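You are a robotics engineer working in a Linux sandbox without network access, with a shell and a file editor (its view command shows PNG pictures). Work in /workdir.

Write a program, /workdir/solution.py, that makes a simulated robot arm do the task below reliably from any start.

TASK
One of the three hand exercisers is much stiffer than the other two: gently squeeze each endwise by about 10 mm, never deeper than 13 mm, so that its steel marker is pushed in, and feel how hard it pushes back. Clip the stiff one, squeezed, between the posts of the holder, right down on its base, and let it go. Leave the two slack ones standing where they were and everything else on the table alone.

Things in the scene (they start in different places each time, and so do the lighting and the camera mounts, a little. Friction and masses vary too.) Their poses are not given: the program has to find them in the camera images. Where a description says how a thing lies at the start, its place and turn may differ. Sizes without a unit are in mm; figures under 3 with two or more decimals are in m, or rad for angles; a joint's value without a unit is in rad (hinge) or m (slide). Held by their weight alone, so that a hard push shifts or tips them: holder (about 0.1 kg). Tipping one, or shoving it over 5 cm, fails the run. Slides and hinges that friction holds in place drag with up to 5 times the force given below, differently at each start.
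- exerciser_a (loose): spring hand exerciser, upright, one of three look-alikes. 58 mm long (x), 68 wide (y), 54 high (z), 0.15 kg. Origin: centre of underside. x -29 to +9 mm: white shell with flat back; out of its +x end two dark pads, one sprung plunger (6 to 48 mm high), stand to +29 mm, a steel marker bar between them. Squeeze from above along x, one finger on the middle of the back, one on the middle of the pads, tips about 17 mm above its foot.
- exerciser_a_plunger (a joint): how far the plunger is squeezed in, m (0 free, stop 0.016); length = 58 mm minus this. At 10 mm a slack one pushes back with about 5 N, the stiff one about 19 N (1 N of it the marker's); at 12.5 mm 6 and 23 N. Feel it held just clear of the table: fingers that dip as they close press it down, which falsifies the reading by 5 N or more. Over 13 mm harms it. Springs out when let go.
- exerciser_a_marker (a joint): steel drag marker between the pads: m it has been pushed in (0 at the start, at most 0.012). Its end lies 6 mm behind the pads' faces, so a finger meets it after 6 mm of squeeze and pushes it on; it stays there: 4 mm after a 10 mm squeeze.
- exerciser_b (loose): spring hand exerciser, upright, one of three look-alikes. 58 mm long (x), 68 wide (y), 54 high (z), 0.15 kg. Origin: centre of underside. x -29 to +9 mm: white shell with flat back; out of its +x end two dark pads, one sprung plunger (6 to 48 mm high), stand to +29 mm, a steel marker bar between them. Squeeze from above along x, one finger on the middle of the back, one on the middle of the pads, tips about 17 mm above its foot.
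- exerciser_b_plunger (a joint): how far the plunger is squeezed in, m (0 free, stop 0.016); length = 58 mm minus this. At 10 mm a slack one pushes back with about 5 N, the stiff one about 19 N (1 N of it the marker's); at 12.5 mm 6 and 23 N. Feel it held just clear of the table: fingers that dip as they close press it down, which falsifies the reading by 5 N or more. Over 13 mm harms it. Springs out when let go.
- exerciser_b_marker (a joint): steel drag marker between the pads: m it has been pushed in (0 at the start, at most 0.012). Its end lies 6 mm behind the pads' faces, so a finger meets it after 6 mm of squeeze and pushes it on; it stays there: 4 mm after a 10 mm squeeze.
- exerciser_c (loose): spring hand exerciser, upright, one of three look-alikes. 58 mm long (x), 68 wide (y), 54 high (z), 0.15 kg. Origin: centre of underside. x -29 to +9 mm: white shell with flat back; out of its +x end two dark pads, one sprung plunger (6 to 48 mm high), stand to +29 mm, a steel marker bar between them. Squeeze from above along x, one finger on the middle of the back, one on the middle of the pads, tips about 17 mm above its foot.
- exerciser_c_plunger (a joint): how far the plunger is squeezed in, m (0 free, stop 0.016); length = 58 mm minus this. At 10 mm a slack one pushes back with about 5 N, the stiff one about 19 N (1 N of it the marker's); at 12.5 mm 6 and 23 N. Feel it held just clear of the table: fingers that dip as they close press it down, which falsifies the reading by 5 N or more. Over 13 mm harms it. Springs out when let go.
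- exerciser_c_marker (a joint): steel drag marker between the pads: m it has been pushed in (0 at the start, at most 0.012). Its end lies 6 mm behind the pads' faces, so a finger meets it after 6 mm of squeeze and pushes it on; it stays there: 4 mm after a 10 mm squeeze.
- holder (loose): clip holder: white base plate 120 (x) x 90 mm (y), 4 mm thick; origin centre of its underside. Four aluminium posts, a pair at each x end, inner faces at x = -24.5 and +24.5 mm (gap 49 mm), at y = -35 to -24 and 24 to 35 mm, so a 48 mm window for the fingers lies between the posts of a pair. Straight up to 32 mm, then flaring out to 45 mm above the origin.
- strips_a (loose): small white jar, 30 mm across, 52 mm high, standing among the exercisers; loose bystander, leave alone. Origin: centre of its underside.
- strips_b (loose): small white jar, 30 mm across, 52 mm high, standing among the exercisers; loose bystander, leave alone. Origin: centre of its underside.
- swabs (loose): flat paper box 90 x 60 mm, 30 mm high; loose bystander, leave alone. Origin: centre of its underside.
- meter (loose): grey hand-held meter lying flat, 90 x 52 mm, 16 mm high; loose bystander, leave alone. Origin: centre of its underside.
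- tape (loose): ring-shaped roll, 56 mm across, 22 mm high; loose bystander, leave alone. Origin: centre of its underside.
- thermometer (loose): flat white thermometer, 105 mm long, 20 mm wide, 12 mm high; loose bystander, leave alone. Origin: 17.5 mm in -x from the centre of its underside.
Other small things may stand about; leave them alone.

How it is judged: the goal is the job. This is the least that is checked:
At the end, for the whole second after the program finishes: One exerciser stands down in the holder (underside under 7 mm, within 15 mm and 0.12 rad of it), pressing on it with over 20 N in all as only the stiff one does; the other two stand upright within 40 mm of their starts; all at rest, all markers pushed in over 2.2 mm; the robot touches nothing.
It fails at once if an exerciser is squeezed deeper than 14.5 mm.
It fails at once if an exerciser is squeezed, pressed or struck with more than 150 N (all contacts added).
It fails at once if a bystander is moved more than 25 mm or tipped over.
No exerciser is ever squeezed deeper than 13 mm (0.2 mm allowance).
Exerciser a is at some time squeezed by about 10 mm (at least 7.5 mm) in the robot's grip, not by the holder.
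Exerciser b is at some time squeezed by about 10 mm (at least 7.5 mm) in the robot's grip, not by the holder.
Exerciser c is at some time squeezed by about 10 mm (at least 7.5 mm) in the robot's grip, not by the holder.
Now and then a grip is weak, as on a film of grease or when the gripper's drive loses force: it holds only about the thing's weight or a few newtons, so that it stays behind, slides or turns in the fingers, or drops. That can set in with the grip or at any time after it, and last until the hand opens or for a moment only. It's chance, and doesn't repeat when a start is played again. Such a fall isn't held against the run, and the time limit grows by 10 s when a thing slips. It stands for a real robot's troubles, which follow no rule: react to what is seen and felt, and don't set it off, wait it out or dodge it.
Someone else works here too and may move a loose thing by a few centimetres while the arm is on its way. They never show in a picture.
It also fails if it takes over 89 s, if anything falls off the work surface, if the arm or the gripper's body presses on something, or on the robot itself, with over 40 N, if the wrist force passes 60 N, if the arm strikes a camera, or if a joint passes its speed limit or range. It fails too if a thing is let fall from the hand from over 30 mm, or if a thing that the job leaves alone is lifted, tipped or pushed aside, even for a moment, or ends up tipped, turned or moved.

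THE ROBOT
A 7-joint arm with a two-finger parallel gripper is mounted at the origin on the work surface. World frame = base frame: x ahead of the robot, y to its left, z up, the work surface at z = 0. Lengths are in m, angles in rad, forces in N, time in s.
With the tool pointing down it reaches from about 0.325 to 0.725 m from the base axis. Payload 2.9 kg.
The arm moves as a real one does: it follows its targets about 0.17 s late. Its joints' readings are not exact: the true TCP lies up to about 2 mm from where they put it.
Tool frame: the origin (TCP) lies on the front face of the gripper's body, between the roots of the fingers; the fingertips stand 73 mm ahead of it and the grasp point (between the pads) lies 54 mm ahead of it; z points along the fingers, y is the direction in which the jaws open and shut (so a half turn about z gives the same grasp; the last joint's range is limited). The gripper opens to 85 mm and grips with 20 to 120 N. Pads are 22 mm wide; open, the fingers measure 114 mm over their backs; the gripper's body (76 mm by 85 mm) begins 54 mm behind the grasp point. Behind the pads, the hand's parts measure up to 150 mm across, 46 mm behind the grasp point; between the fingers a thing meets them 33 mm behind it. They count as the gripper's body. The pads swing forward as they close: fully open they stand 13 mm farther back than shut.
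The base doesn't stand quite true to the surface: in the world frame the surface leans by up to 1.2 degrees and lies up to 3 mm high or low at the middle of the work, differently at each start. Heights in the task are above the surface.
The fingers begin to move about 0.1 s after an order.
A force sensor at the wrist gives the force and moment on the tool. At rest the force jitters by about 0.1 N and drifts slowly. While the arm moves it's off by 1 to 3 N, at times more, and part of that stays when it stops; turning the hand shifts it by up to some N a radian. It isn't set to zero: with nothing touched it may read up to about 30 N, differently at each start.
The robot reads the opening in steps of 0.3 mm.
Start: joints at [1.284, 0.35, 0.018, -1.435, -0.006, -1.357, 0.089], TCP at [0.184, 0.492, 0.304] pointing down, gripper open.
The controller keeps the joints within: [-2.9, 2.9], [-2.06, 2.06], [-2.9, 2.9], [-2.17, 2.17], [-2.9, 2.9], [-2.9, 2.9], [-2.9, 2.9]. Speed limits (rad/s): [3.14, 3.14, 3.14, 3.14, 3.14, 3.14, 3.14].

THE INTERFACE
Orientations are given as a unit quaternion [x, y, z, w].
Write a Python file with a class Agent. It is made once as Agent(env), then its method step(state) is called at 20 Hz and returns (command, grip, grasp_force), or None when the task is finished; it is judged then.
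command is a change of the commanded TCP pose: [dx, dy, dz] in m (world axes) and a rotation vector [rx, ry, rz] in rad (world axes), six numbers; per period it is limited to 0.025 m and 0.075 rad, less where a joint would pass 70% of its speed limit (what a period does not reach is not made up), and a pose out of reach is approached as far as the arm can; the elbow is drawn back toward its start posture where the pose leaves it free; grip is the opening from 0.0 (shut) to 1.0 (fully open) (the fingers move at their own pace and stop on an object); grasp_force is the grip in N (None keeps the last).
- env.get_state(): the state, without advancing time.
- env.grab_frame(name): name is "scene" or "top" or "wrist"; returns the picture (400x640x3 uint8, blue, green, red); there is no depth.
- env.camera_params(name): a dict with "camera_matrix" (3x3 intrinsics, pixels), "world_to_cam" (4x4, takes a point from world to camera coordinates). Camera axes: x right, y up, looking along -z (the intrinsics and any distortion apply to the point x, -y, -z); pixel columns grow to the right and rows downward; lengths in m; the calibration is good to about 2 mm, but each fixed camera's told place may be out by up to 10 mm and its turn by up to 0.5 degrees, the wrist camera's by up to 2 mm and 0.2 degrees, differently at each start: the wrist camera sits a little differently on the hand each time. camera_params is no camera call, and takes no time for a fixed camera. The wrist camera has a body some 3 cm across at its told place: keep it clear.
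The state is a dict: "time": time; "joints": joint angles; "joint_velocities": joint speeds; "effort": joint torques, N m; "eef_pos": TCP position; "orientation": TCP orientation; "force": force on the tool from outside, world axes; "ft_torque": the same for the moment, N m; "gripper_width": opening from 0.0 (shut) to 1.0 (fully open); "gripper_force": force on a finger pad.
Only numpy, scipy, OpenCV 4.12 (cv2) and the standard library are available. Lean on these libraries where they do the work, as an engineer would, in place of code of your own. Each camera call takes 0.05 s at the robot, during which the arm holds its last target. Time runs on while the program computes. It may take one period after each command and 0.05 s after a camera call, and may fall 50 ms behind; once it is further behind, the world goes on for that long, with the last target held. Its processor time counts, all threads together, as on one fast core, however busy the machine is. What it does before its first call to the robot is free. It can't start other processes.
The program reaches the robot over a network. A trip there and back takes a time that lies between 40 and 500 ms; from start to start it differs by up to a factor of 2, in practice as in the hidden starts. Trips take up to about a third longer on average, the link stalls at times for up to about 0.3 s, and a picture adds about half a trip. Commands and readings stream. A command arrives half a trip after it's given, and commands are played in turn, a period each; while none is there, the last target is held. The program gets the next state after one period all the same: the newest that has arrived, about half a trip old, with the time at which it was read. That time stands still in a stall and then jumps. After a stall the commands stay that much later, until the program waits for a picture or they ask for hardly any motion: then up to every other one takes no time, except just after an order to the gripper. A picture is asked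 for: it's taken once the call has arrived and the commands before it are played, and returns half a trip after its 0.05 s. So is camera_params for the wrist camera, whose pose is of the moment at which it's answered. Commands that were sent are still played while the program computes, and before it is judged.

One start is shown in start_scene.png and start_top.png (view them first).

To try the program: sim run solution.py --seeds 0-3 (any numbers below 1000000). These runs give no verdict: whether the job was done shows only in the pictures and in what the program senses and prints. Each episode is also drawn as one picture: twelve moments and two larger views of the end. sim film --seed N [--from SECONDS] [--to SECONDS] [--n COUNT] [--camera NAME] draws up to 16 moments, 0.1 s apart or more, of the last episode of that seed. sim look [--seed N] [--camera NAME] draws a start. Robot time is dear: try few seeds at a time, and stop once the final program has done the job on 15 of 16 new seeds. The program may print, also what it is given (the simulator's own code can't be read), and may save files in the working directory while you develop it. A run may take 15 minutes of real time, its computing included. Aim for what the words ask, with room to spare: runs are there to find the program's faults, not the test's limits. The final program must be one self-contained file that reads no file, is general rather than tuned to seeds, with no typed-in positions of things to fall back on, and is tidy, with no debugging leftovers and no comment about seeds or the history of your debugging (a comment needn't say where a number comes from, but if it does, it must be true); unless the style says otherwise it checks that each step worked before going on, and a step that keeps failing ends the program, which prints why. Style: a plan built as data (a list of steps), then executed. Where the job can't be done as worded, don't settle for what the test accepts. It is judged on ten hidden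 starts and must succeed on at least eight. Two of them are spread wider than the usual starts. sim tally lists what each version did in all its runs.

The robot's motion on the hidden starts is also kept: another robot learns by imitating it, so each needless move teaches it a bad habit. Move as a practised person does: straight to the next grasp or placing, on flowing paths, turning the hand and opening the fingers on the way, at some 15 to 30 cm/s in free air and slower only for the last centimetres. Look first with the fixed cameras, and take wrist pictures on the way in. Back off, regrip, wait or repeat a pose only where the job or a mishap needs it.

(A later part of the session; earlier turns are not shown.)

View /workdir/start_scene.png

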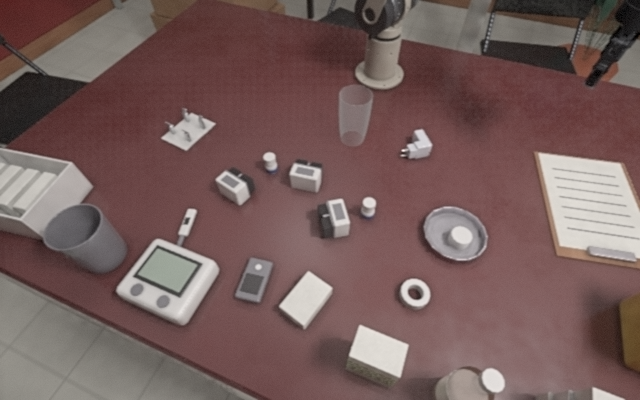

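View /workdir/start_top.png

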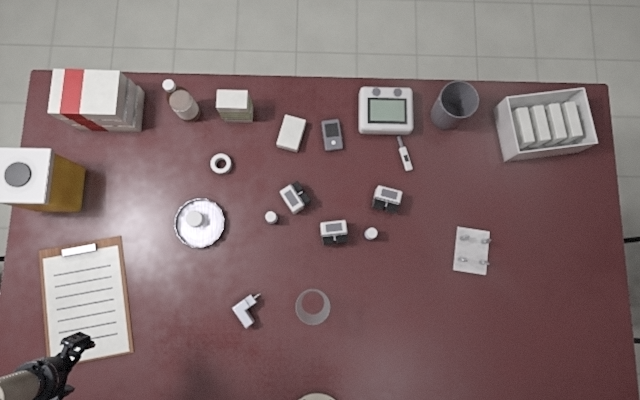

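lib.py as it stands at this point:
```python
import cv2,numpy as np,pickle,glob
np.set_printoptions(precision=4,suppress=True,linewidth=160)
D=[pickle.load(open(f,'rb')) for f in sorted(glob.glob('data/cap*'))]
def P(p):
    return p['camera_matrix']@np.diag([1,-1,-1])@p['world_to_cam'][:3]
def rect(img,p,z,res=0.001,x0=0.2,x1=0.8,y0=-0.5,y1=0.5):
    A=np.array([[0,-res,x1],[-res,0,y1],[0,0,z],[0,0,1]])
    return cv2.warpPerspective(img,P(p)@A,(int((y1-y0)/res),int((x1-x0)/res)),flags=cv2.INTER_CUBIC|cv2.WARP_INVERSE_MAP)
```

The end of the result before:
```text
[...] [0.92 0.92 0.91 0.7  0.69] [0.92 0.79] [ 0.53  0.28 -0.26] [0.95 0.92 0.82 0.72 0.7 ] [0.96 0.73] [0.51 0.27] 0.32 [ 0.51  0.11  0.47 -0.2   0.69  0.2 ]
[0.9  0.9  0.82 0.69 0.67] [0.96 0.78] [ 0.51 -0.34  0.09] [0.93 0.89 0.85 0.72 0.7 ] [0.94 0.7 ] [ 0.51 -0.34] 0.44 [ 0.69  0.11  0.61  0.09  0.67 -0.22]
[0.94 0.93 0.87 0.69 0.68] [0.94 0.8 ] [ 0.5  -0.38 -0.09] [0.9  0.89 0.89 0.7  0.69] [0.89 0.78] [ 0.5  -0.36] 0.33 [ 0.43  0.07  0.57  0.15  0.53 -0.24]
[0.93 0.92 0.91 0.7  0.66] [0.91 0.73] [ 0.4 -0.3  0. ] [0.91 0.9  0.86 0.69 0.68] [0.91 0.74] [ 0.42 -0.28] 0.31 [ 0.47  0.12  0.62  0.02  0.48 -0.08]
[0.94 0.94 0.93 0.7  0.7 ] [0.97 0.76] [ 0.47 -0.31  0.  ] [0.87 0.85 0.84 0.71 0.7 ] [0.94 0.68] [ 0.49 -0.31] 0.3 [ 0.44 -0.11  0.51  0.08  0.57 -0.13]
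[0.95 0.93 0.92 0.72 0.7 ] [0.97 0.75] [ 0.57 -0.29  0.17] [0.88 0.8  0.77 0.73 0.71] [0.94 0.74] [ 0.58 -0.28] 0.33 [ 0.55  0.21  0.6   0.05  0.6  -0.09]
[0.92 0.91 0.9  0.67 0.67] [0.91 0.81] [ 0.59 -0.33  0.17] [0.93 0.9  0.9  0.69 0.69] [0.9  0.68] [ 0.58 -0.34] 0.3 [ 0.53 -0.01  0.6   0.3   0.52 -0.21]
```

```bash
cd /workdir; cat > exp1.py <<'E'
import numpy as np, pickle, time, det
from scipy.spatial.transform import Rotation as R
def down(yaw): return R.from_euler('z',yaw)*R.from_euler('x',np.pi)
class Agent:
    def __init__(s, env):
        s.env=env; s.g=s.run(); s.grip=1.; s.log=[]; s.pics=[]; s.tag='';s.f=40
    def step(s, st):
        s.st=st
        try: c=next(s.g)
        except StopIteration:
            pickle.dump((s.log,s.pics,s.e,s.h),open('data/exp1.pkl','wb')); return None
        s.log.append((s.tag,st,s.p.copy(),s.yaw,s.grip))
        return c,s.grip,s.f
    def go(s,p,yaw,T):
        p0,y0=s.p.copy(),s.yaw;n=int(T*20)
        for i in range(1,n+1):
            u=i/n;u=u*u*(3-2*u);q=p0+(np.array(p)-p0)*u;y=y0+(yaw-y0)*u
            c=np.r_[q-s.p,0,0,y-s.yaw];s.p,s.yaw=q,y
            yield c
    def wait(s,n):
        for _ in range(n): yield np.zeros(6)
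    def pic(s):
        im=s.env.grab_frame('wrist'); st=s.env.get_state(); s.pics.append((s.tag,im,s.env.camera_params('wrist'),st,s.env.get_state()))
    def run(s):
        im=s.env.grab_frame('top');p=s.env.camera_params('top')
        s.e=det.exs(im,p);s.h=det.hol(im,p)[0]
        s.p=s.st['eef_pos'].copy();M=R.from_quat(s.st['orientation']).as_matrix();s.yaw=np.arctan2(M[1,0],M[0,0])
        yield np.r_[0,0,0,(down(s.yaw)*R.from_matrix(M).inv()).as_rotvec()]
        for e in list(s.e[np.argsort(-s.e[:,1])])+[s.h]:
            yaw=e[2]+np.pi/2; rad=np.arctan2(e[1],e[0]); yaw=rad+(yaw-rad+np.pi/2)%np.pi-np.pi/2
            s.tag='go';s.grip=.85
            yield from s.go([e[0],e[1],.21],yaw,1.6)
            s.pic()
            yield from s.wait(6); s.pic()
            yield from s.go([e[0],e[1],.16],yaw,.6)
            yield from s.wait(6); s.pic()
        s.tag='free'
        for g in [.72,.68,.64,.6,.565,.54,.0,.85]:
            s.grip=g; yield from s.wait(24 if g in(0,.85) else 10); 
            if g in(.565,0): s.pic()
E
sim run exp1.py --seeds 1; python3 -c "
from lib import *
L,pics,e,h=pickle.load(open('data/exp1.pkl','rb'))
for t,s,p,y,g in L[:60]+L[-110:]: print(t,round(s['time'],2),p,(s['eef_pos']-p)*1000,g,round(s['gripper_width']*85,2),s['force'].round(1))
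I=[p[1] for p in pics]
cv2.imwrite('m.png',np.vstack([np.hstack([I[i] for i in r]) for r in [(0,2),(5,8),(10,11),(12,13)]]))
"
```

View /workdir/m.png

```text
seed 1: stopped at 0.00 s: the program stopped with an error, or used up its computing time (0.0 s)
  peaks (forces smoothed over 0.04 s; joint_speed as a share of its limit): {'wrist_N': 0.0, 'joint_speed': 0.0}
  printed:
    Traceback (most recent call last):
      File "/workdir/exp1.py", line 1, in <module>
        import numpy as np, pickle, time, det
    ModuleNotFoundError: No module named 'det'
1 run
Traceback (most recent call last):
  File "<string>", line 3, in <module>
    L,pics,e,h=pickle.load(open('data/exp1.pkl','rb'))
                           ~~~~^^^^^^^^^^^^^^^^^^^^^^
FileNotFoundError: [Errno 2] No such file or directory: 'data/exp1.pkl'
```

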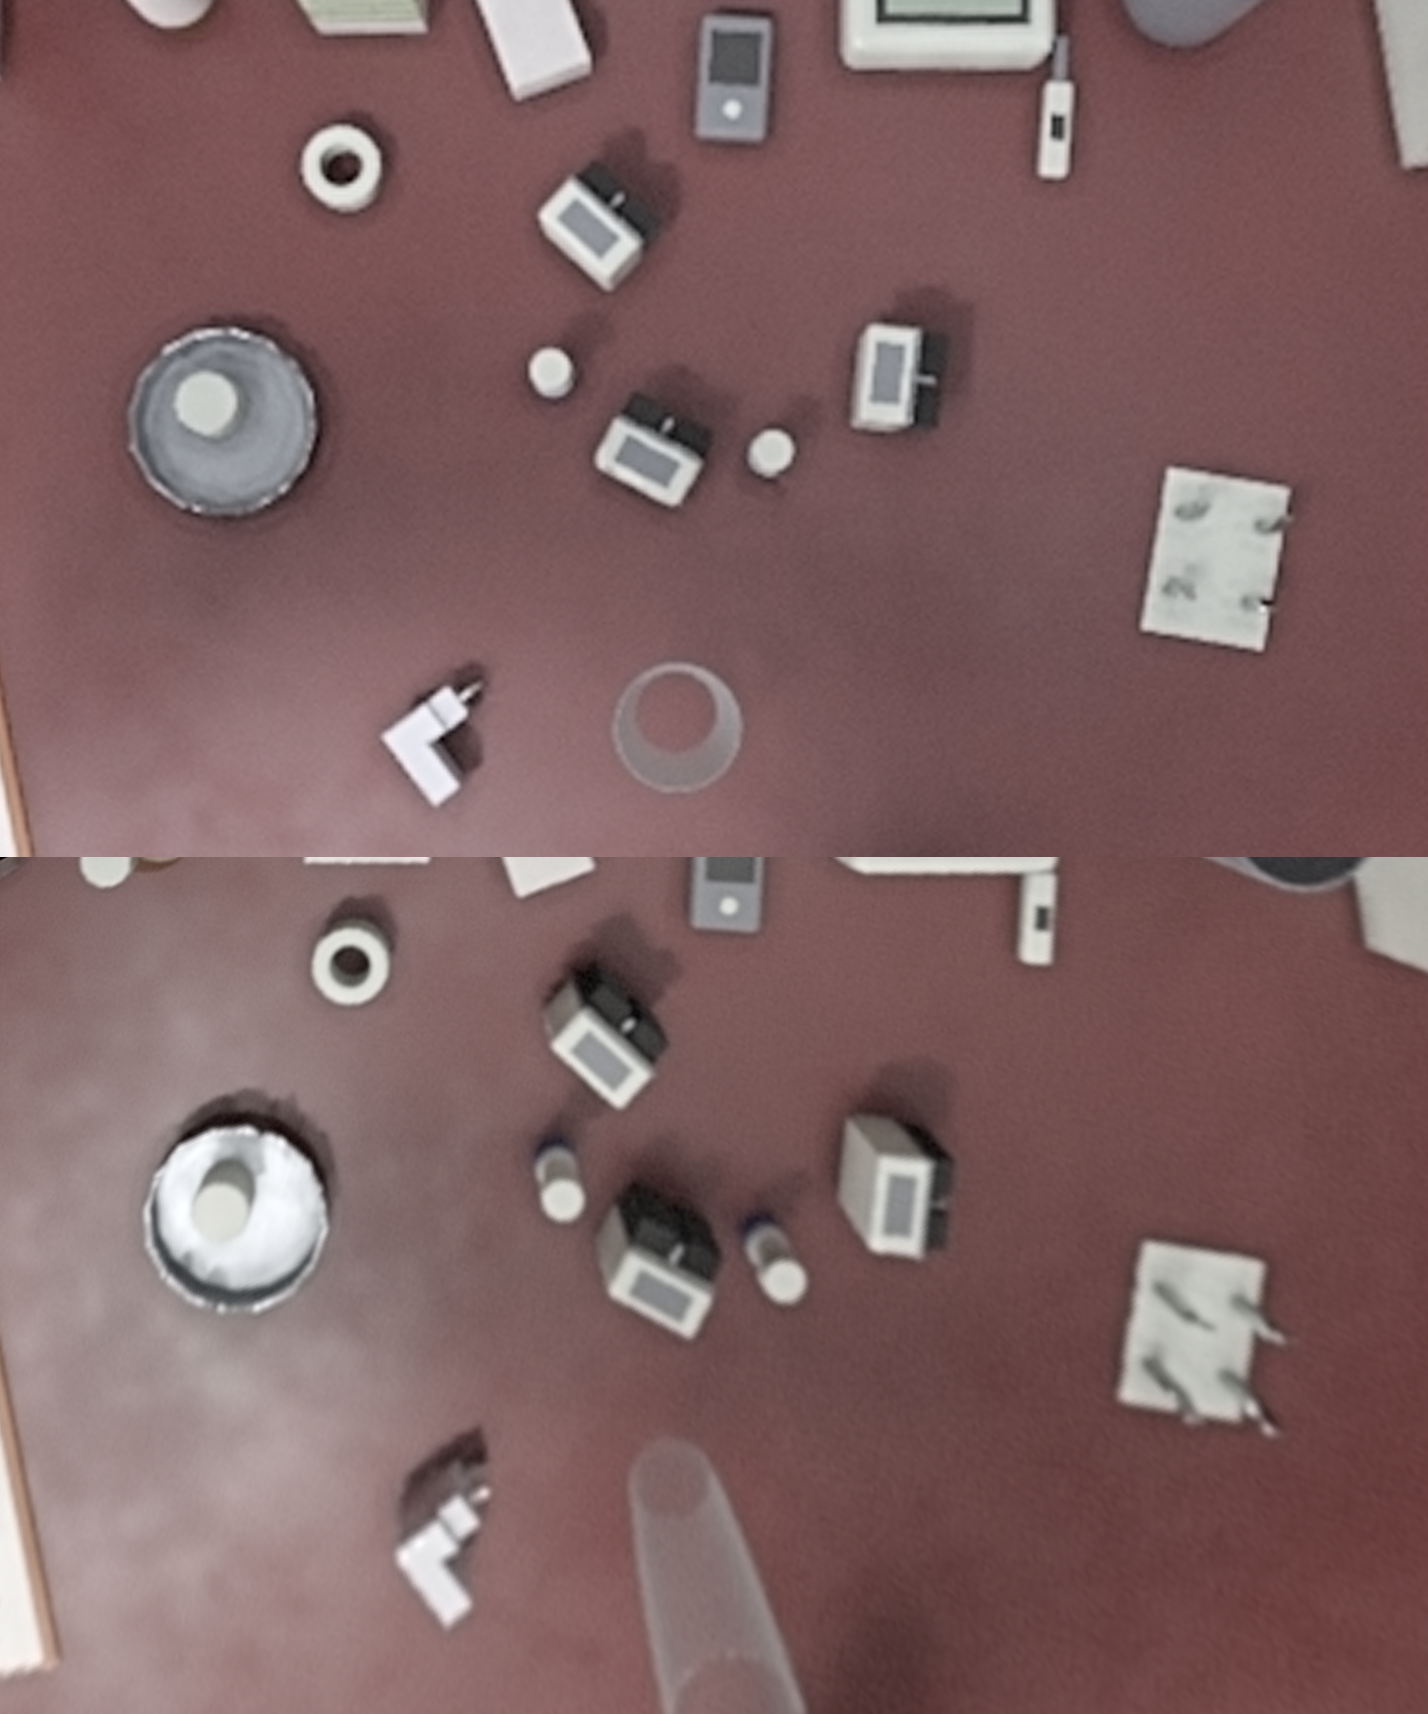

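```bash
cd /workdir; cat det.py > x.py; sed 's/, det$//; s/det\.//g' exp1.py >> x.py; sim run x.py --seeds 1; python3 -c "
from lib import *
L,pics,e,h=pickle.load(open('data/exp1.pkl','rb'))
for t,s,p,y,g in L[:60]+L[-110:]: print(t,round(s['time'],2),p,(s['eef_pos']-p)*1000,g,round(s['gripper_width']*85,2),s['force'].round(1))
I=[p[1] for p in pics]
cv2.imwrite('m.png',np.vstack([np.hstack([I[i] for i in r]) for r in [(0,2),(5,8),(10,11),(12,13)]]))
"
```

View /workdir/m.png

```text
seed 1: ran (23.59 s, 0.38 s of it while the program computed)
  peaks (forces smoothed over 0.04 s; joint_speed as a share of its limit): {'wrist_N': 1.76, 'joint_speed': 0.29}
seed 1 drawn, picture: /workdir/pics/film_22_1.png
1 run
 0.0 [0.1785 0.492  0.3009] [0. 0. 0.] 1.0 85.05 [ 1.  -6.5 -2.9]
go 0.6 [0.1799 0.4908 0.3006] [-1.5596  1.2645  0.3313] 0.85 85.05 [ 0.8 -6.3 -3. ]
go 0.65 [0.1838 0.4874 0.2999] [-5.4008  4.6547  1.0838] 0.85 85.05 [ 1.  -6.3 -3.1]
go 0.7 [0.1901 0.4818 0.2987] [-11.79    10.2251   2.2984] 0.85 85.05 [ 0.8 -6.2 -3.1]
go 0.75 [0.1986 0.4744 0.297 ] [-20.2249  17.6231   3.98  ] 0.85 85.05 [ 1.  -6.  -3.5]
go 0.8 [0.2092 0.4651 0.2949] [-30.7356  26.9528   6.5201] 0.85 85.05 [ 0.4 -6.7 -3.1]
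go 0.85 [0.2217 0.4541 0.2925] [-42.0003  37.9824   9.8339] 0.85 81.52 [ 0.3 -6.2 -3. ]
go 0.9 [0.2359 0.4417 0.2898] [-54.0743  49.4185  13.1037] 0.85 75.0 [ 0.1 -5.3 -2.5]
go 0.95 [0.2516 0.4279 0.2867] [-66.0382  60.2699  15.6902] 0.85 72.28 [-0.3 -5.3 -2.8]
go 1.0 [0.2687 0.4129 0.2834] [-76.9957  70.5126  18.1562] 0.85 72.28 [ 0. -6. -2.]
go 1.05 [0.287  0.3969 0.2798] [-87.1998  80.2032  20.4919] 0.85 72.28 [-0.8 -5.9 -2.1]
go 1.1 [0.3063 0.3799 0.2761] [-96.3184  89.0456  22.7111] 0.85 72.28 [-1.  -5.7 -3. ]
go 1.15 [0.3264 0.3623 0.2721] [-104.7416   97.1093   24.6763] 0.85 72.28 [-0.9 -6.4 -4. ]
go 1.2 [0.3473 0.344  0.2681] [-112.6014  104.3898   26.341 ] 0.85 72.28 [-0.  -5.8 -3.2]
go 1.25 [0.3687 0.3252 0.2639] [-119.3195  110.7335   27.7423] 0.85 72.28 [-0.  -5.8 -2.6]
go 1.3 [0.3904 0.3062 0.2597] [-124.8651  116.0635   28.9925] 0.85 72.28 [-0.4 -6.  -1.3]
go 1.35 [0.4123 0.287  0.2554] [-129.4664  120.4815   29.9765] 0.85 72.28 [ 0.  -6.2 -2.3]
go 1.4 [0.4342 0.2678 0.2512] [-133.5036  124.1524   31.0819] 0.85 72.28 [ 1.2 -5.7 -4.2]
go 1.45 [0.4559 0.2487 0.247 ] [-137.1341  127.1777   33.5162] 0.85 72.28 [ 1.6 -5.5 -3.2]
go 1.5 [0.4772 0.23   0.2428] [-140.1223  129.7288   35.4124] 0.85 72.28 [ 0.2 -6.6 -2.8]
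go 1.55 [0.4981 0.2117 0.2388] [-142.6965  131.81     36.0099] 0.85 72.28 [ 0.3 -5.5 -2. ]
go 1.6 [0.5183 0.194  0.2348] [-145.3206  132.3757   35.1331] 0.85 72.28 [-0.5 -4.9 -4.2]
go 1.65 [0.5376 0.1771 0.2311] [-147.6581  131.8737   34.195 ] 0.85 72.28 [-1.  -5.5 -3.8]
go 1.7 [0.5559 0.161  0.2275] [-147.7936  131.6805   34.0481] 0.85 72.28 [-0.8 -7.3 -3.5]
go 1.75 [0.573  0.1461 0.2242] [-146.4522  130.6299   33.8941] 0.85 72.28 [-0.5 -6.2 -3.6]
go 1.8 [0.5887 0.1323 0.2211] [-143.7626  128.3501   33.4568] 0.85 72.28 [-1.  -5.7 -1.7]
go 1.85 [0.6029 0.1198 0.2184] [-139.4759  124.7324   32.685 ] 0.85 72.28 [ 0.4 -6.2 -0.6]
go 1.9 [0.6153 0.1089 0.216 ] [-133.1412  119.7437   31.6547] 0.85 72.28 [ 0.1 -6.3 -1.8]
go 1.95 [0.6259 0.0996 0.2139] [-124.7259  113.2639   30.2745] 0.85 72.28 [ 1.4 -5.6 -3.7]
go 2.0 [0.6344 0.0921 0.2122] [-114.9235  104.1149   28.6682] 0.85 72.28 [-0.  -6.3 -3.6]
go 2.05 [0.6408 0.0866 0.211 ] [-103.7337   92.9189   26.806 ] 0.85 72.28 [-0.1 -6.8 -2.6]
go 2.1 [0.6447 0.0832 0.2103] [-91.1378  80.2861  24.4655] 0.85 72.28 [ 0.  -6.6 -3.3]
go 2.15 [0.646 0.082 0.21 ] [-77.2156  65.6974  21.7728] 0.85 72.28 [ 0.3 -5.4 -3.4]
go 2.2 [0.646 0.082 0.21 ] [-63.4501  51.4869  19.1785] 0.85 72.28 [ 1.4 -8.2 -4.2]
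go 2.6 [0.646 0.082 0.21 ] [-23.3411  21.3858   9.7856] 0.85 72.28 [-0.7 -6.7 -3. ]
go 2.65 [0.646 0.082 0.21 ] [-22.9389  22.1486   9.4823] 0.85 72.28 [-0.5 -6.8 -2.7]
go 2.7 [0.646 0.082 0.21 ] [-22.7154  22.8896   9.1741] 0.85 72.28 [-0.6 -7.1 -2.8]
go 2.75 [0.646 0.082 0.21 ] [-22.6422  23.6669   8.9163] 0.85 72.28 [-0.6 -7.1 -2.9]
go 2.8 [0.646 0.082 0.21 ] [-22.5961  24.5407   8.7493] 0.85 72.28 [-0.7 -6.9 -2.8]
go 2.85 [0.646 0.082 0.209] [-22.6404  25.4285   9.62  ] 0.85 72.28 [-0.5 -7.  -2.8]
go 3.25 [0.646  0.082  0.2063] [-21.3383  24.8016  11.238 ] 0.85 72.28 [-0.2 -6.8 -3.1]
go 3.3 [0.646  0.082  0.2022] [-21.2662  24.4713  15.2943] 0.85 72.28 [-0.7 -7.  -3. ]
go 3.35 [0.646 0.082 0.197] [-21.2023  24.2851  20.4493] 0.85 72.28 [-0.7 -7.1 -2.9]
go 3.4 [0.646  0.082  0.1912] [-21.2747  24.1075  26.1496] 0.85 72.28 [-0.4 -6.9 -2.5]
go 3.45 [0.646 0.082 0.185] [-21.7503  24.0201  31.6741] 0.85 72.28 [-0.5 -6.7 -2.5]
go 3.5 [0.646  0.082  0.1788] [-22.3564  23.9945  36.698 ] 0.85 72.28 [-0.6 -6.7 -2.9]
go 3.55 [0.646 0.082 0.173] [-22.589   24.1202  40.887 ] 0.85 72.28 [-0.4 -6.4 -3.1]
go 3.6 [0.646  0.082  0.1678] [-22.5027  24.1311  43.7008] 0.85 72.28 [-0.3 -6.9 -3.3]
go 3.65 [0.646  0.082  0.1637] [-22.3646  24.0308  45.0977] 0.85 72.28 [-0.5 -7.  -3.3]
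go 3.7 [0.646 0.082 0.161] [-22.2368  23.898   44.5808] 0.85 72.28 [-0.7 -7.2 -2.7]
go 3.75 [0.646 0.082 0.16 ] [-22.0884  23.8607  40.6004] 0.85 72.28 [ 0.5 -6.7 -2.6]
go 3.8 [0.646 0.082 0.16 ] [-22.1624  23.9118  34.3782] 0.85 72.28 [-0.1 -6.9 -2.9]
go 3.85 [0.646 0.082 0.16 ] [-22.225   23.8991  28.1523] 0.85 72.28 [-0.3 -6.6 -3.5]
go 3.9 [0.646 0.082 0.16 ] [-22.2462  23.8996  22.4383] 0.85 72.28 [-1.1 -6.9 -3.3]
go 3.95 [0.646 0.082 0.16 ] [-22.3166  23.8878  17.6232] 0.85 72.28 [-1.2 -7.1 -4.3]
go 4.0 [0.646 0.082 0.16 ] [-22.3726  23.8304  13.9548] 0.85 72.28 [-0.8 -6.8 -3.8]
go 4.05 [0.646 0.082 0.16 ] [-22.328   23.8242  11.7049] 0.85 72.28 [-0.7 -6.5 -3.3]
go 4.1 [0.6455 0.0819 0.1601] [-21.7567  23.9085  10.2601] 0.85 72.28 [-0.7 -6.7 -3.5]
go 4.51 [0.6442 0.0816 0.1606] [-20.3454  24.2594   7.1537] 0.85 72.28 [-0.7 -6.9 -3.1]
go 4.56 [0.642  0.081  0.1612] [-18.2187  24.8301   6.4215] 0.85 72.28 [-0.7 -6.8 -3.1]
go 15.6 [ 0.409 -0.367  0.16 ] [-22.1827  23.9296  13.5427] 0.85 72.28 [-4.2 -1.3 -3.5]
go 15.65 [ 0.409 -0.367  0.16 ] [-22.1756  23.9067  11.4211] 0.85 72.28 [-4.1 -1.1 -3.5]
free 15.7 [ 0.409 -0.367  0.16 ] [-22.174   23.8345  10.1804] 0.72 72.28 [-4.  -1.4 -3.3]
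free 16.11 [ 0.409 -0.367  0.16 ] [-22.3592  23.9501   5.9592] 0.72 72.28 [-4.1 -1.4 -3. ]
free 16.16 [ 0.409 -0.367  0.16 ] [-22.3549  23.9484   6.251 ] 0.72 72.28 [-4.1 -1.  -2.9]
free 16.21 [ 0.409 -0.367  0.16 ] [-22.292   23.9014   6.6778] 0.72 72.28 [-4.2 -1.2 -2.9]
free 16.26 [ 0.409 -0.367  0.16 ] [-22.1951  23.9002   7.0405] 0.72 72.28 [-4.1 -1.  -2.8]
free 16.31 [ 0.409 -0.367  0.16 ] [-22.0499  23.8301   7.4741] 0.72 68.75 [-3.7 -1.  -2.8]
free 16.36 [ 0.409 -0.367  0.16 ] [-22.1542  23.9544   7.6048] 0.72 62.22 [-4.  -1.  -3.1]
free 16.41 [ 0.409 -0.367  0.16 ] [-22.1685  23.8979   7.7301] 0.72 61.14 [-4.  -1.2 -2.9]
free 16.46 [ 0.409 -0.367  0.16 ] [-22.0924  23.8815   7.8999] 0.72 61.14 [-4.  -1.2 -2.9]
free 16.51 [ 0.409 -0.367  0.16 ] [-22.1189  23.8604   8.0211] 0.72 61.14 [-4.  -1.2 -3. ]
free 16.56 [ 0.409 -0.367  0.16 ] [-22.1675  23.8406   8.1211] 0.68 61.14 [-4.  -1.1 -3.1]
free 16.61 [ 0.409 -0.367  0.16 ] [-22.1513  23.8428   8.1836] 0.68 61.14 [-4.  -1.1 -2.9]
free 16.66 [ 0.409 -0.367  0.16 ] [-22.1102  23.8601   8.2485] 0.68 61.14 [-4.  -1.  -2.9]
free 16.71 [ 0.409 -0.367  0.16 ] [-22.1566  23.8198   8.2626] 0.68 61.14 [-4.  -1.  -2.9]
free 16.76 [ 0.409 -0.367  0.16 ] [-22.1472  23.8163   8.2883] 0.68 61.14 [-4.  -1.1 -2.9]
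free 16.81 [ 0.409 -0.367  0.16 ] [-22.1294  23.8262   8.2902] 0.68 58.96 [-4.1 -1.  -2.8]
free 16.86 [ 0.409 -0.367  0.16 ] [-22.1303  23.8405   8.3241] 0.68 57.88 [-4.1 -1.  -2.9]
free 16.91 [ 0.409 -0.367  0.16 ] [-22.1384  23.8398   8.2953] 0.68 57.88 [-4.1 -1.1 -2.9]
free 16.96 [ 0.409 -0.367  0.16 ] [-22.1254  23.8201   8.3349] 0.68 57.88 [-4.  -1.1 -2.9]
free 17.01 [ 0.409 -0.367  0.16 ] [-22.129   23.8153   8.3323] 0.68 57.88 [-4.1 -1.1 -2.8]
free 17.06 [ 0.409 -0.367  0.16 ] [-22.1171  23.8319   8.3222] 0.64 57.88 [-4.1 -1.2 -2.7]
free 17.11 [ 0.409 -0.367  0.16 ] [-22.1083  23.8335   8.3256] 0.64 57.88 [-4.1 -1.1 -2.7]
free 17.16 [ 0.409 -0.367  0.16 ] [-22.133   23.8368   8.3289] 0.64 57.88 [-4.  -1.1 -2.8]
free 17.21 [ 0.409 -0.367  0.16 ] [-22.1562  23.8008   8.3113] 0.64 57.88 [-4.1 -1.  -2.8]
free 17.26 [ 0.409 -0.367  0.16 ] [-22.12    23.8317   8.325 ] 0.64 57.88 [-4.1 -1.2 -2.8]
free 17.31 [ 0.409 -0.367  0.16 ] [-22.0903  23.8523   8.3241] 0.64 55.43 [-4. -1. -3.]
free 17.36 [ 0.409 -0.367  0.16 ] [-22.1057  23.8574   8.3303] 0.64 54.34 [-4.  -1.1 -2.8]
free 17.41 [ 0.409 -0.367  0.16 ] [-22.0969  23.8247   8.3534] 0.64 54.34 [-4.1 -1.1 -3. ]
free 17.46 [ 0.409 -0.367  0.16 ] [-22.1268  23.8465   8.2928] 0.64 54.34 [-4.  -1.1 -2.8]
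free 17.51 [ 0.409 -0.367  0.16 ] [-22.1091  23.8353   8.332 ] 0.64 54.34 [-4. -1. -3.]
free 17.56 [ 0.409 -0.367  0.16 ] [-22.1653  23.8425   8.285 ] 0.6 54.34 [-4.1 -1.1 -2.9]
free 17.61 [ 0.409 -0.367  0.16 ] [-22.1168  23.8431   8.3334] 0.6 54.34 [-4.1 -1.  -2.8]
free 17.66 [ 0.409 -0.367  0.16 ] [-22.1257  23.841    8.3162] 0.6 54.34 [-4.1 -1.1 -2.9]
free 17.71 [ 0.409 -0.367  0.16 ] [-22.1068  23.8407   8.3275] 0.6 54.34 [-4.1 -1.1 -2.9]
free 17.76 [ 0.409 -0.367  0.16 ] [-22.1185  23.8147   8.3281] 0.6 54.34 [-4.  -1.  -2.9]
free 17.81 [ 0.409 -0.367  0.16 ] [-22.0879  23.8809   8.3204] 0.6 52.17 [-4.  -1.1 -2.8]
free 17.86 [ 0.409 -0.367  0.16 ] [-22.1256  23.8308   8.3064] 0.6 51.08 [-4.  -1.  -2.8]
free 17.91 [ 0.409 -0.367  0.16 ] [-22.1215  23.8503   8.3121] 0.6 51.08 [-4.  -1.  -2.8]
free 17.96 [ 0.409 -0.367  0.16 ] [-22.1285  23.8464   8.3237] 0.6 51.08 [-4. -1. -3.]
free 18.01 [ 0.409 -0.367  0.16 ] [-22.1121  23.8618   8.2948] 0.6 51.08 [-4.  -1.  -2.8]
free 18.06 [ 0.409 -0.367  0.16 ] [-22.1281  23.8185   8.3543] 0.565 51.08 [-3.9 -1.  -2.8]
free 18.11 [ 0.409 -0.367  0.16 ] [-22.0946  23.8237   8.348 ] 0.565 51.08 [-4.  -1.  -2.8]
free 18.16 [ 0.409 -0.367  0.16 ] [-22.1261  23.8475   8.3044] 0.565 51.08 [-4.  -1.1 -2.8]
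free 18.21 [ 0.409 -0.367  0.16 ] [-22.1169  23.855    8.3237] 0.565 51.08 [-4.1 -1.  -2.9]
free 18.26 [ 0.409 -0.367  0.16 ] [-22.1076  23.8146   8.3258] 0.565 51.08 [-3.9 -1.  -2.8]
free 18.31 [ 0.409 -0.367  0.16 ] [-22.1111  23.8217   8.3159] 0.565 48.91 [-4.  -1.2 -2.9]
free 18.36 [ 0.409 -0.367  0.16 ] [-22.1231  23.8437   8.3062] 0.565 48.09 [-4.1 -1.  -2.8]
free 18.41 [ 0.409 -0.367  0.16 ] [-22.1352  23.8393   8.3128] 0.565 48.09 [-4.  -1.1 -2.8]
free 18.46 [ 0.409 -0.367  0.16 ] [-22.1777  23.8379   8.2796] 0.565 48.09 [-4.1 -1.2 -2.7]
free 18.51 [ 0.409 -0.367  0.16 ] [-22.1395  23.8051   8.3392] 0.565 48.09 [-4.1 -1.1 -2.8]
free 18.56 [ 0.409 -0.367  0.16 ] [-22.1321  23.852    8.3174] 0.54 48.09 [-4.1 -1.2 -2.9]
free 18.97 [ 0.409 -0.367  0.16 ] [-22.0986  23.8333   8.3491] 0.54 48.09 [-4.  -1.1 -2.8]
free 19.02 [ 0.409 -0.367  0.16 ] [-22.1133  23.8638   8.2863] 0.54 48.09 [-4.  -1.1 -2.8]
free 19.07 [ 0.409 -0.367  0.16 ] [-22.0894  23.8394   8.3201] 0.54 48.09 [-4.  -1.1 -2.7]
free 19.12 [ 0.409 -0.367  0.16 ] [-22.1336  23.8397   8.3189] 0.54 48.09 [-4.1 -1.1 -2.9]
free 19.17 [ 0.409 -0.367  0.16 ] [-22.1395  23.8624   8.3049] 0.54 46.19 [-4.1 -1.2 -2.7]
free 19.22 [ 0.409 -0.367  0.16 ] [-22.1476  23.8528   8.2787] 0.54 45.92 [-4.  -1.2 -2.8]
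free 19.27 [ 0.409 -0.367  0.16 ] [-22.1246  23.8892   8.302 ] 0.54 45.92 [-4.1 -1.3 -2.8]
free 19.32 [ 0.409 -0.367  0.16 ] [-22.1262  23.9034   8.3076] 0.54 45.92 [-3.9 -1.2 -2.8]
free 19.37 [ 0.409 -0.367  0.16 ] [-22.176   23.8891   8.3082] 0.54 45.92 [-4.  -1.3 -2.8]
free 19.42 [ 0.409 -0.367  0.16 ] [-22.1431  23.9195   8.3129] 0.0 45.92 [-3.9 -1.2 -2.9]
free 19.47 [ 0.409 -0.367  0.16 ] [-22.1091  23.8463   8.3001] 0.0 45.92 [-4.  -1.4 -2.8]
free 19.52 [ 0.409 -0.367  0.16 ] [-22.0927  23.8071   8.332 ] 0.0 45.92 [-3.9 -1.3 -2.8]
free 19.57 [ 0.409 -0.367  0.16 ] [-22.0727  23.8462   8.336 ] 0.0 45.92 [-3.9 -1.3 -2.7]
free 19.62 [ 0.409 -0.367  0.16 ] [-22.1278  23.8213   8.3037] 0.0 45.92 [-4.  -1.2 -2.8]
free 19.67 [ 0.409 -0.367  0.16 ] [-22.0936  23.8514   8.3221] 0.0 42.39 [-4.  -1.3 -2.8]
free 19.72 [ 0.409 -0.367  0.16 ] [-22.1035  23.8122   8.3222] 0.0 35.05 [-4.1 -1.2 -2.8]
free 19.77 [ 0.409 -0.367  0.16 ] [-22.0996  23.8231   8.3143] 0.0 27.72 [-4.  -1.3 -3. ]
free 19.82 [ 0.409 -0.367  0.16 ] [-22.1069  23.8257   8.3082] 0.0 20.11 [-4.  -1.2 -2.8]
free 19.87 [ 0.409 -0.367  0.16 ] [-22.1191  23.8332   8.3339] 0.0 12.77 [-3.9 -1.2 -2.9]
free 19.92 [ 0.409 -0.367  0.16 ] [-22.0603  23.8768   8.3189] 0.0 5.16 [-4.  -1.3 -2.8]
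free 19.97 [ 0.409 -0.367  0.16 ] [-22.1357  23.8107   8.3287] 0.0 0.27 [-3.9 -1.1 -2.8]
free 20.02 [ 0.409 -0.367  0.16 ] [-22.1196  23.8413   8.3055] 0.0 0.0 [-4.  -1.3 -2.8]
free 20.07 [ 0.409 -0.367  0.16 ] [-22.117   23.8129   8.3574] 0.0 0.0 [-4.1 -1.3 -2.7]
free 20.12 [ 0.409 -0.367  0.16 ] [-22.1532  23.8385   8.3068] 0.0 0.0 [-4.  -1.2 -2.8]
free 20.17 [ 0.409 -0.367  0.16 ] [-22.1022  23.8571   8.2919] 0.0 0.0 [-4.  -1.2 -2.9]
free 20.22 [ 0.409 -0.367  0.16 ] [-22.1292  23.8111   8.3465] 0.0 0.0 [-4.  -1.2 -2.8]
free 20.27 [ 0.409 -0.367  0.16 ] [-22.1197  23.8697   8.2794] 0.0 0.0 [-4.  -1.2 -2.9]
free 20.32 [ 0.409 -0.367  0.16 ] [-22.1142  23.8137   8.3254] 0.0 0.0 [-4.  -1.2 -2.8]
free 20.37 [ 0.409 -0.367  0.16 ] [-22.0999  23.8328   8.2941] 0.0 0.0 [-3.9 -1.4 -2.8]
free 20.42 [ 0.409 -0.367  0.16 ] [-22.0932  23.8534   8.3443] 0.0 0.0 [-3.9 -1.2 -2.8]
free 20.47 [ 0.409 -0.367  0.16 ] [-22.1056  23.8411   8.3072] 0.0 0.0 [-4.  -1.3 -2.8]
free 20.52 [ 0.409 -0.367  0.16 ] [-22.1124  23.8178   8.3144] 0.0 0.0 [-4.1 -1.2 -2.9]
free 20.57 [ 0.409 -0.367  0.16 ] [-22.0869  23.8658   8.3098] 0.0 0.0 [-4.  -1.3 -2.9]
free 20.62 [ 0.409 -0.367  0.16 ] [-22.1286  23.842    8.2994] 0.85 0.0 [-4.1 -1.3 -2.8]
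free 21.02 [ 0.409 -0.367  0.16 ] [-22.1838  23.8292   8.2939] 0.85 0.0 [-4.  -1.4 -2.8]
free 21.07 [ 0.409 -0.367  0.16 ] [-22.0937  23.8573   8.3218] 0.85 0.0 [-4.  -1.2 -2.8]
free 21.12 [ 0.409 -0.367  0.16 ] [-22.1274  23.8187   8.3009] 0.85 0.0 [-4.  -1.4 -2.9]
free 21.17 [ 0.409 -0.367  0.16 ] [-22.1066  23.8167   8.3138] 0.85 0.0 [-4.  -1.3 -2.8]
free 21.22 [ 0.409 -0.367  0.16 ] [-22.1226  23.8378   8.3057] 0.85 3.53 [-3.9 -1.3 -2.7]
free 21.27 [ 0.409 -0.367  0.16 ] [-22.1117  23.8856   8.2822] 0.85 10.87 [-3.8 -1.4 -2.8]
free 21.32 [ 0.409 -0.367  0.16 ] [-22.1125  23.846    8.3079] 0.85 18.21 [-4.1 -1.4 -2.7]
free 21.37 [ 0.409 -0.367  0.16 ] [-22.073   23.8752   8.3181] 0.85 25.54 [-3.8 -1.3 -2.8]
free 21.42 [ 0.409 -0.367  0.16 ] [-22.1054  23.86     8.3229] 0.85 33.15 [-3.9 -1.3 -2.7]
free 21.47 [ 0.409 -0.367  0.16 ] [-22.0952  23.8428   8.3164] 0.85 40.49 [-4.  -1.4 -2.8]
free 21.52 [ 0.409 -0.367  0.16 ] [-22.1314  23.8461   8.3256] 0.85 48.09 [-4.  -1.3 -2.7]
free 21.57 [ 0.409 -0.367  0.16 ] [-22.1074  23.8479   8.33  ] 0.85 55.43 [-4.  -1.4 -2.8]
free 21.62 [ 0.409 -0.367  0.16 ] [-22.1037  23.8736   8.2833] 0.85 62.5 [-4.  -1.2 -2.8]
free 21.67 [ 0.409 -0.367  0.16 ] [-22.1086  23.8662   8.3132] 0.85 69.56 [-4.  -1.4 -2.7]
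free 21.72 [ 0.409 -0.367  0.16 ] [-22.1448  23.8448   8.3212] 0.85 72.28 [-4.  -1.4 -2.8]
free 21.77 [ 0.409 -0.367  0.16 ] [-22.106   23.8384   8.3706] 0.85 72.28 [-4.  -1.3 -2.8]
free 21.82 [ 0.409 -0.367  0.16 ] [-22.1185  23.867    8.3317] 0.85 72.28 [-3.8 -1.3 -2.7]
free 21.87 [ 0.409 -0.367  0.16 ] [-22.1424  23.8563   8.3242] 0.85 72.28 [-4.  -1.4 -2.7]
free 21.92 [ 0.409 -0.367  0.16 ] [-22.1405  23.8518   8.3389] 0.85 72.28 [-3.9 -1.3 -2.8]
free 21.97 [ 0.409 -0.367  0.16 ] [-22.1454  23.8997   8.3051] 0.85 72.28 [-4.  -1.3 -2.8]
free 22.02 [ 0.409 -0.367  0.16 ] [-22.1487  23.8878   8.314 ] 0.85 72.28 [-4.  -1.3 -2.9]
free 22.07 [ 0.409 -0.367  0.16 ] [-22.1634  23.8536   8.3143] 0.85 72.28 [-3.8 -1.3 -2.8]
free 22.12 [ 0.409 -0.367  0.16 ] [-22.1703  23.8683   8.3224] 0.85 72.28 [-3.9 -1.3 -2.9]
```

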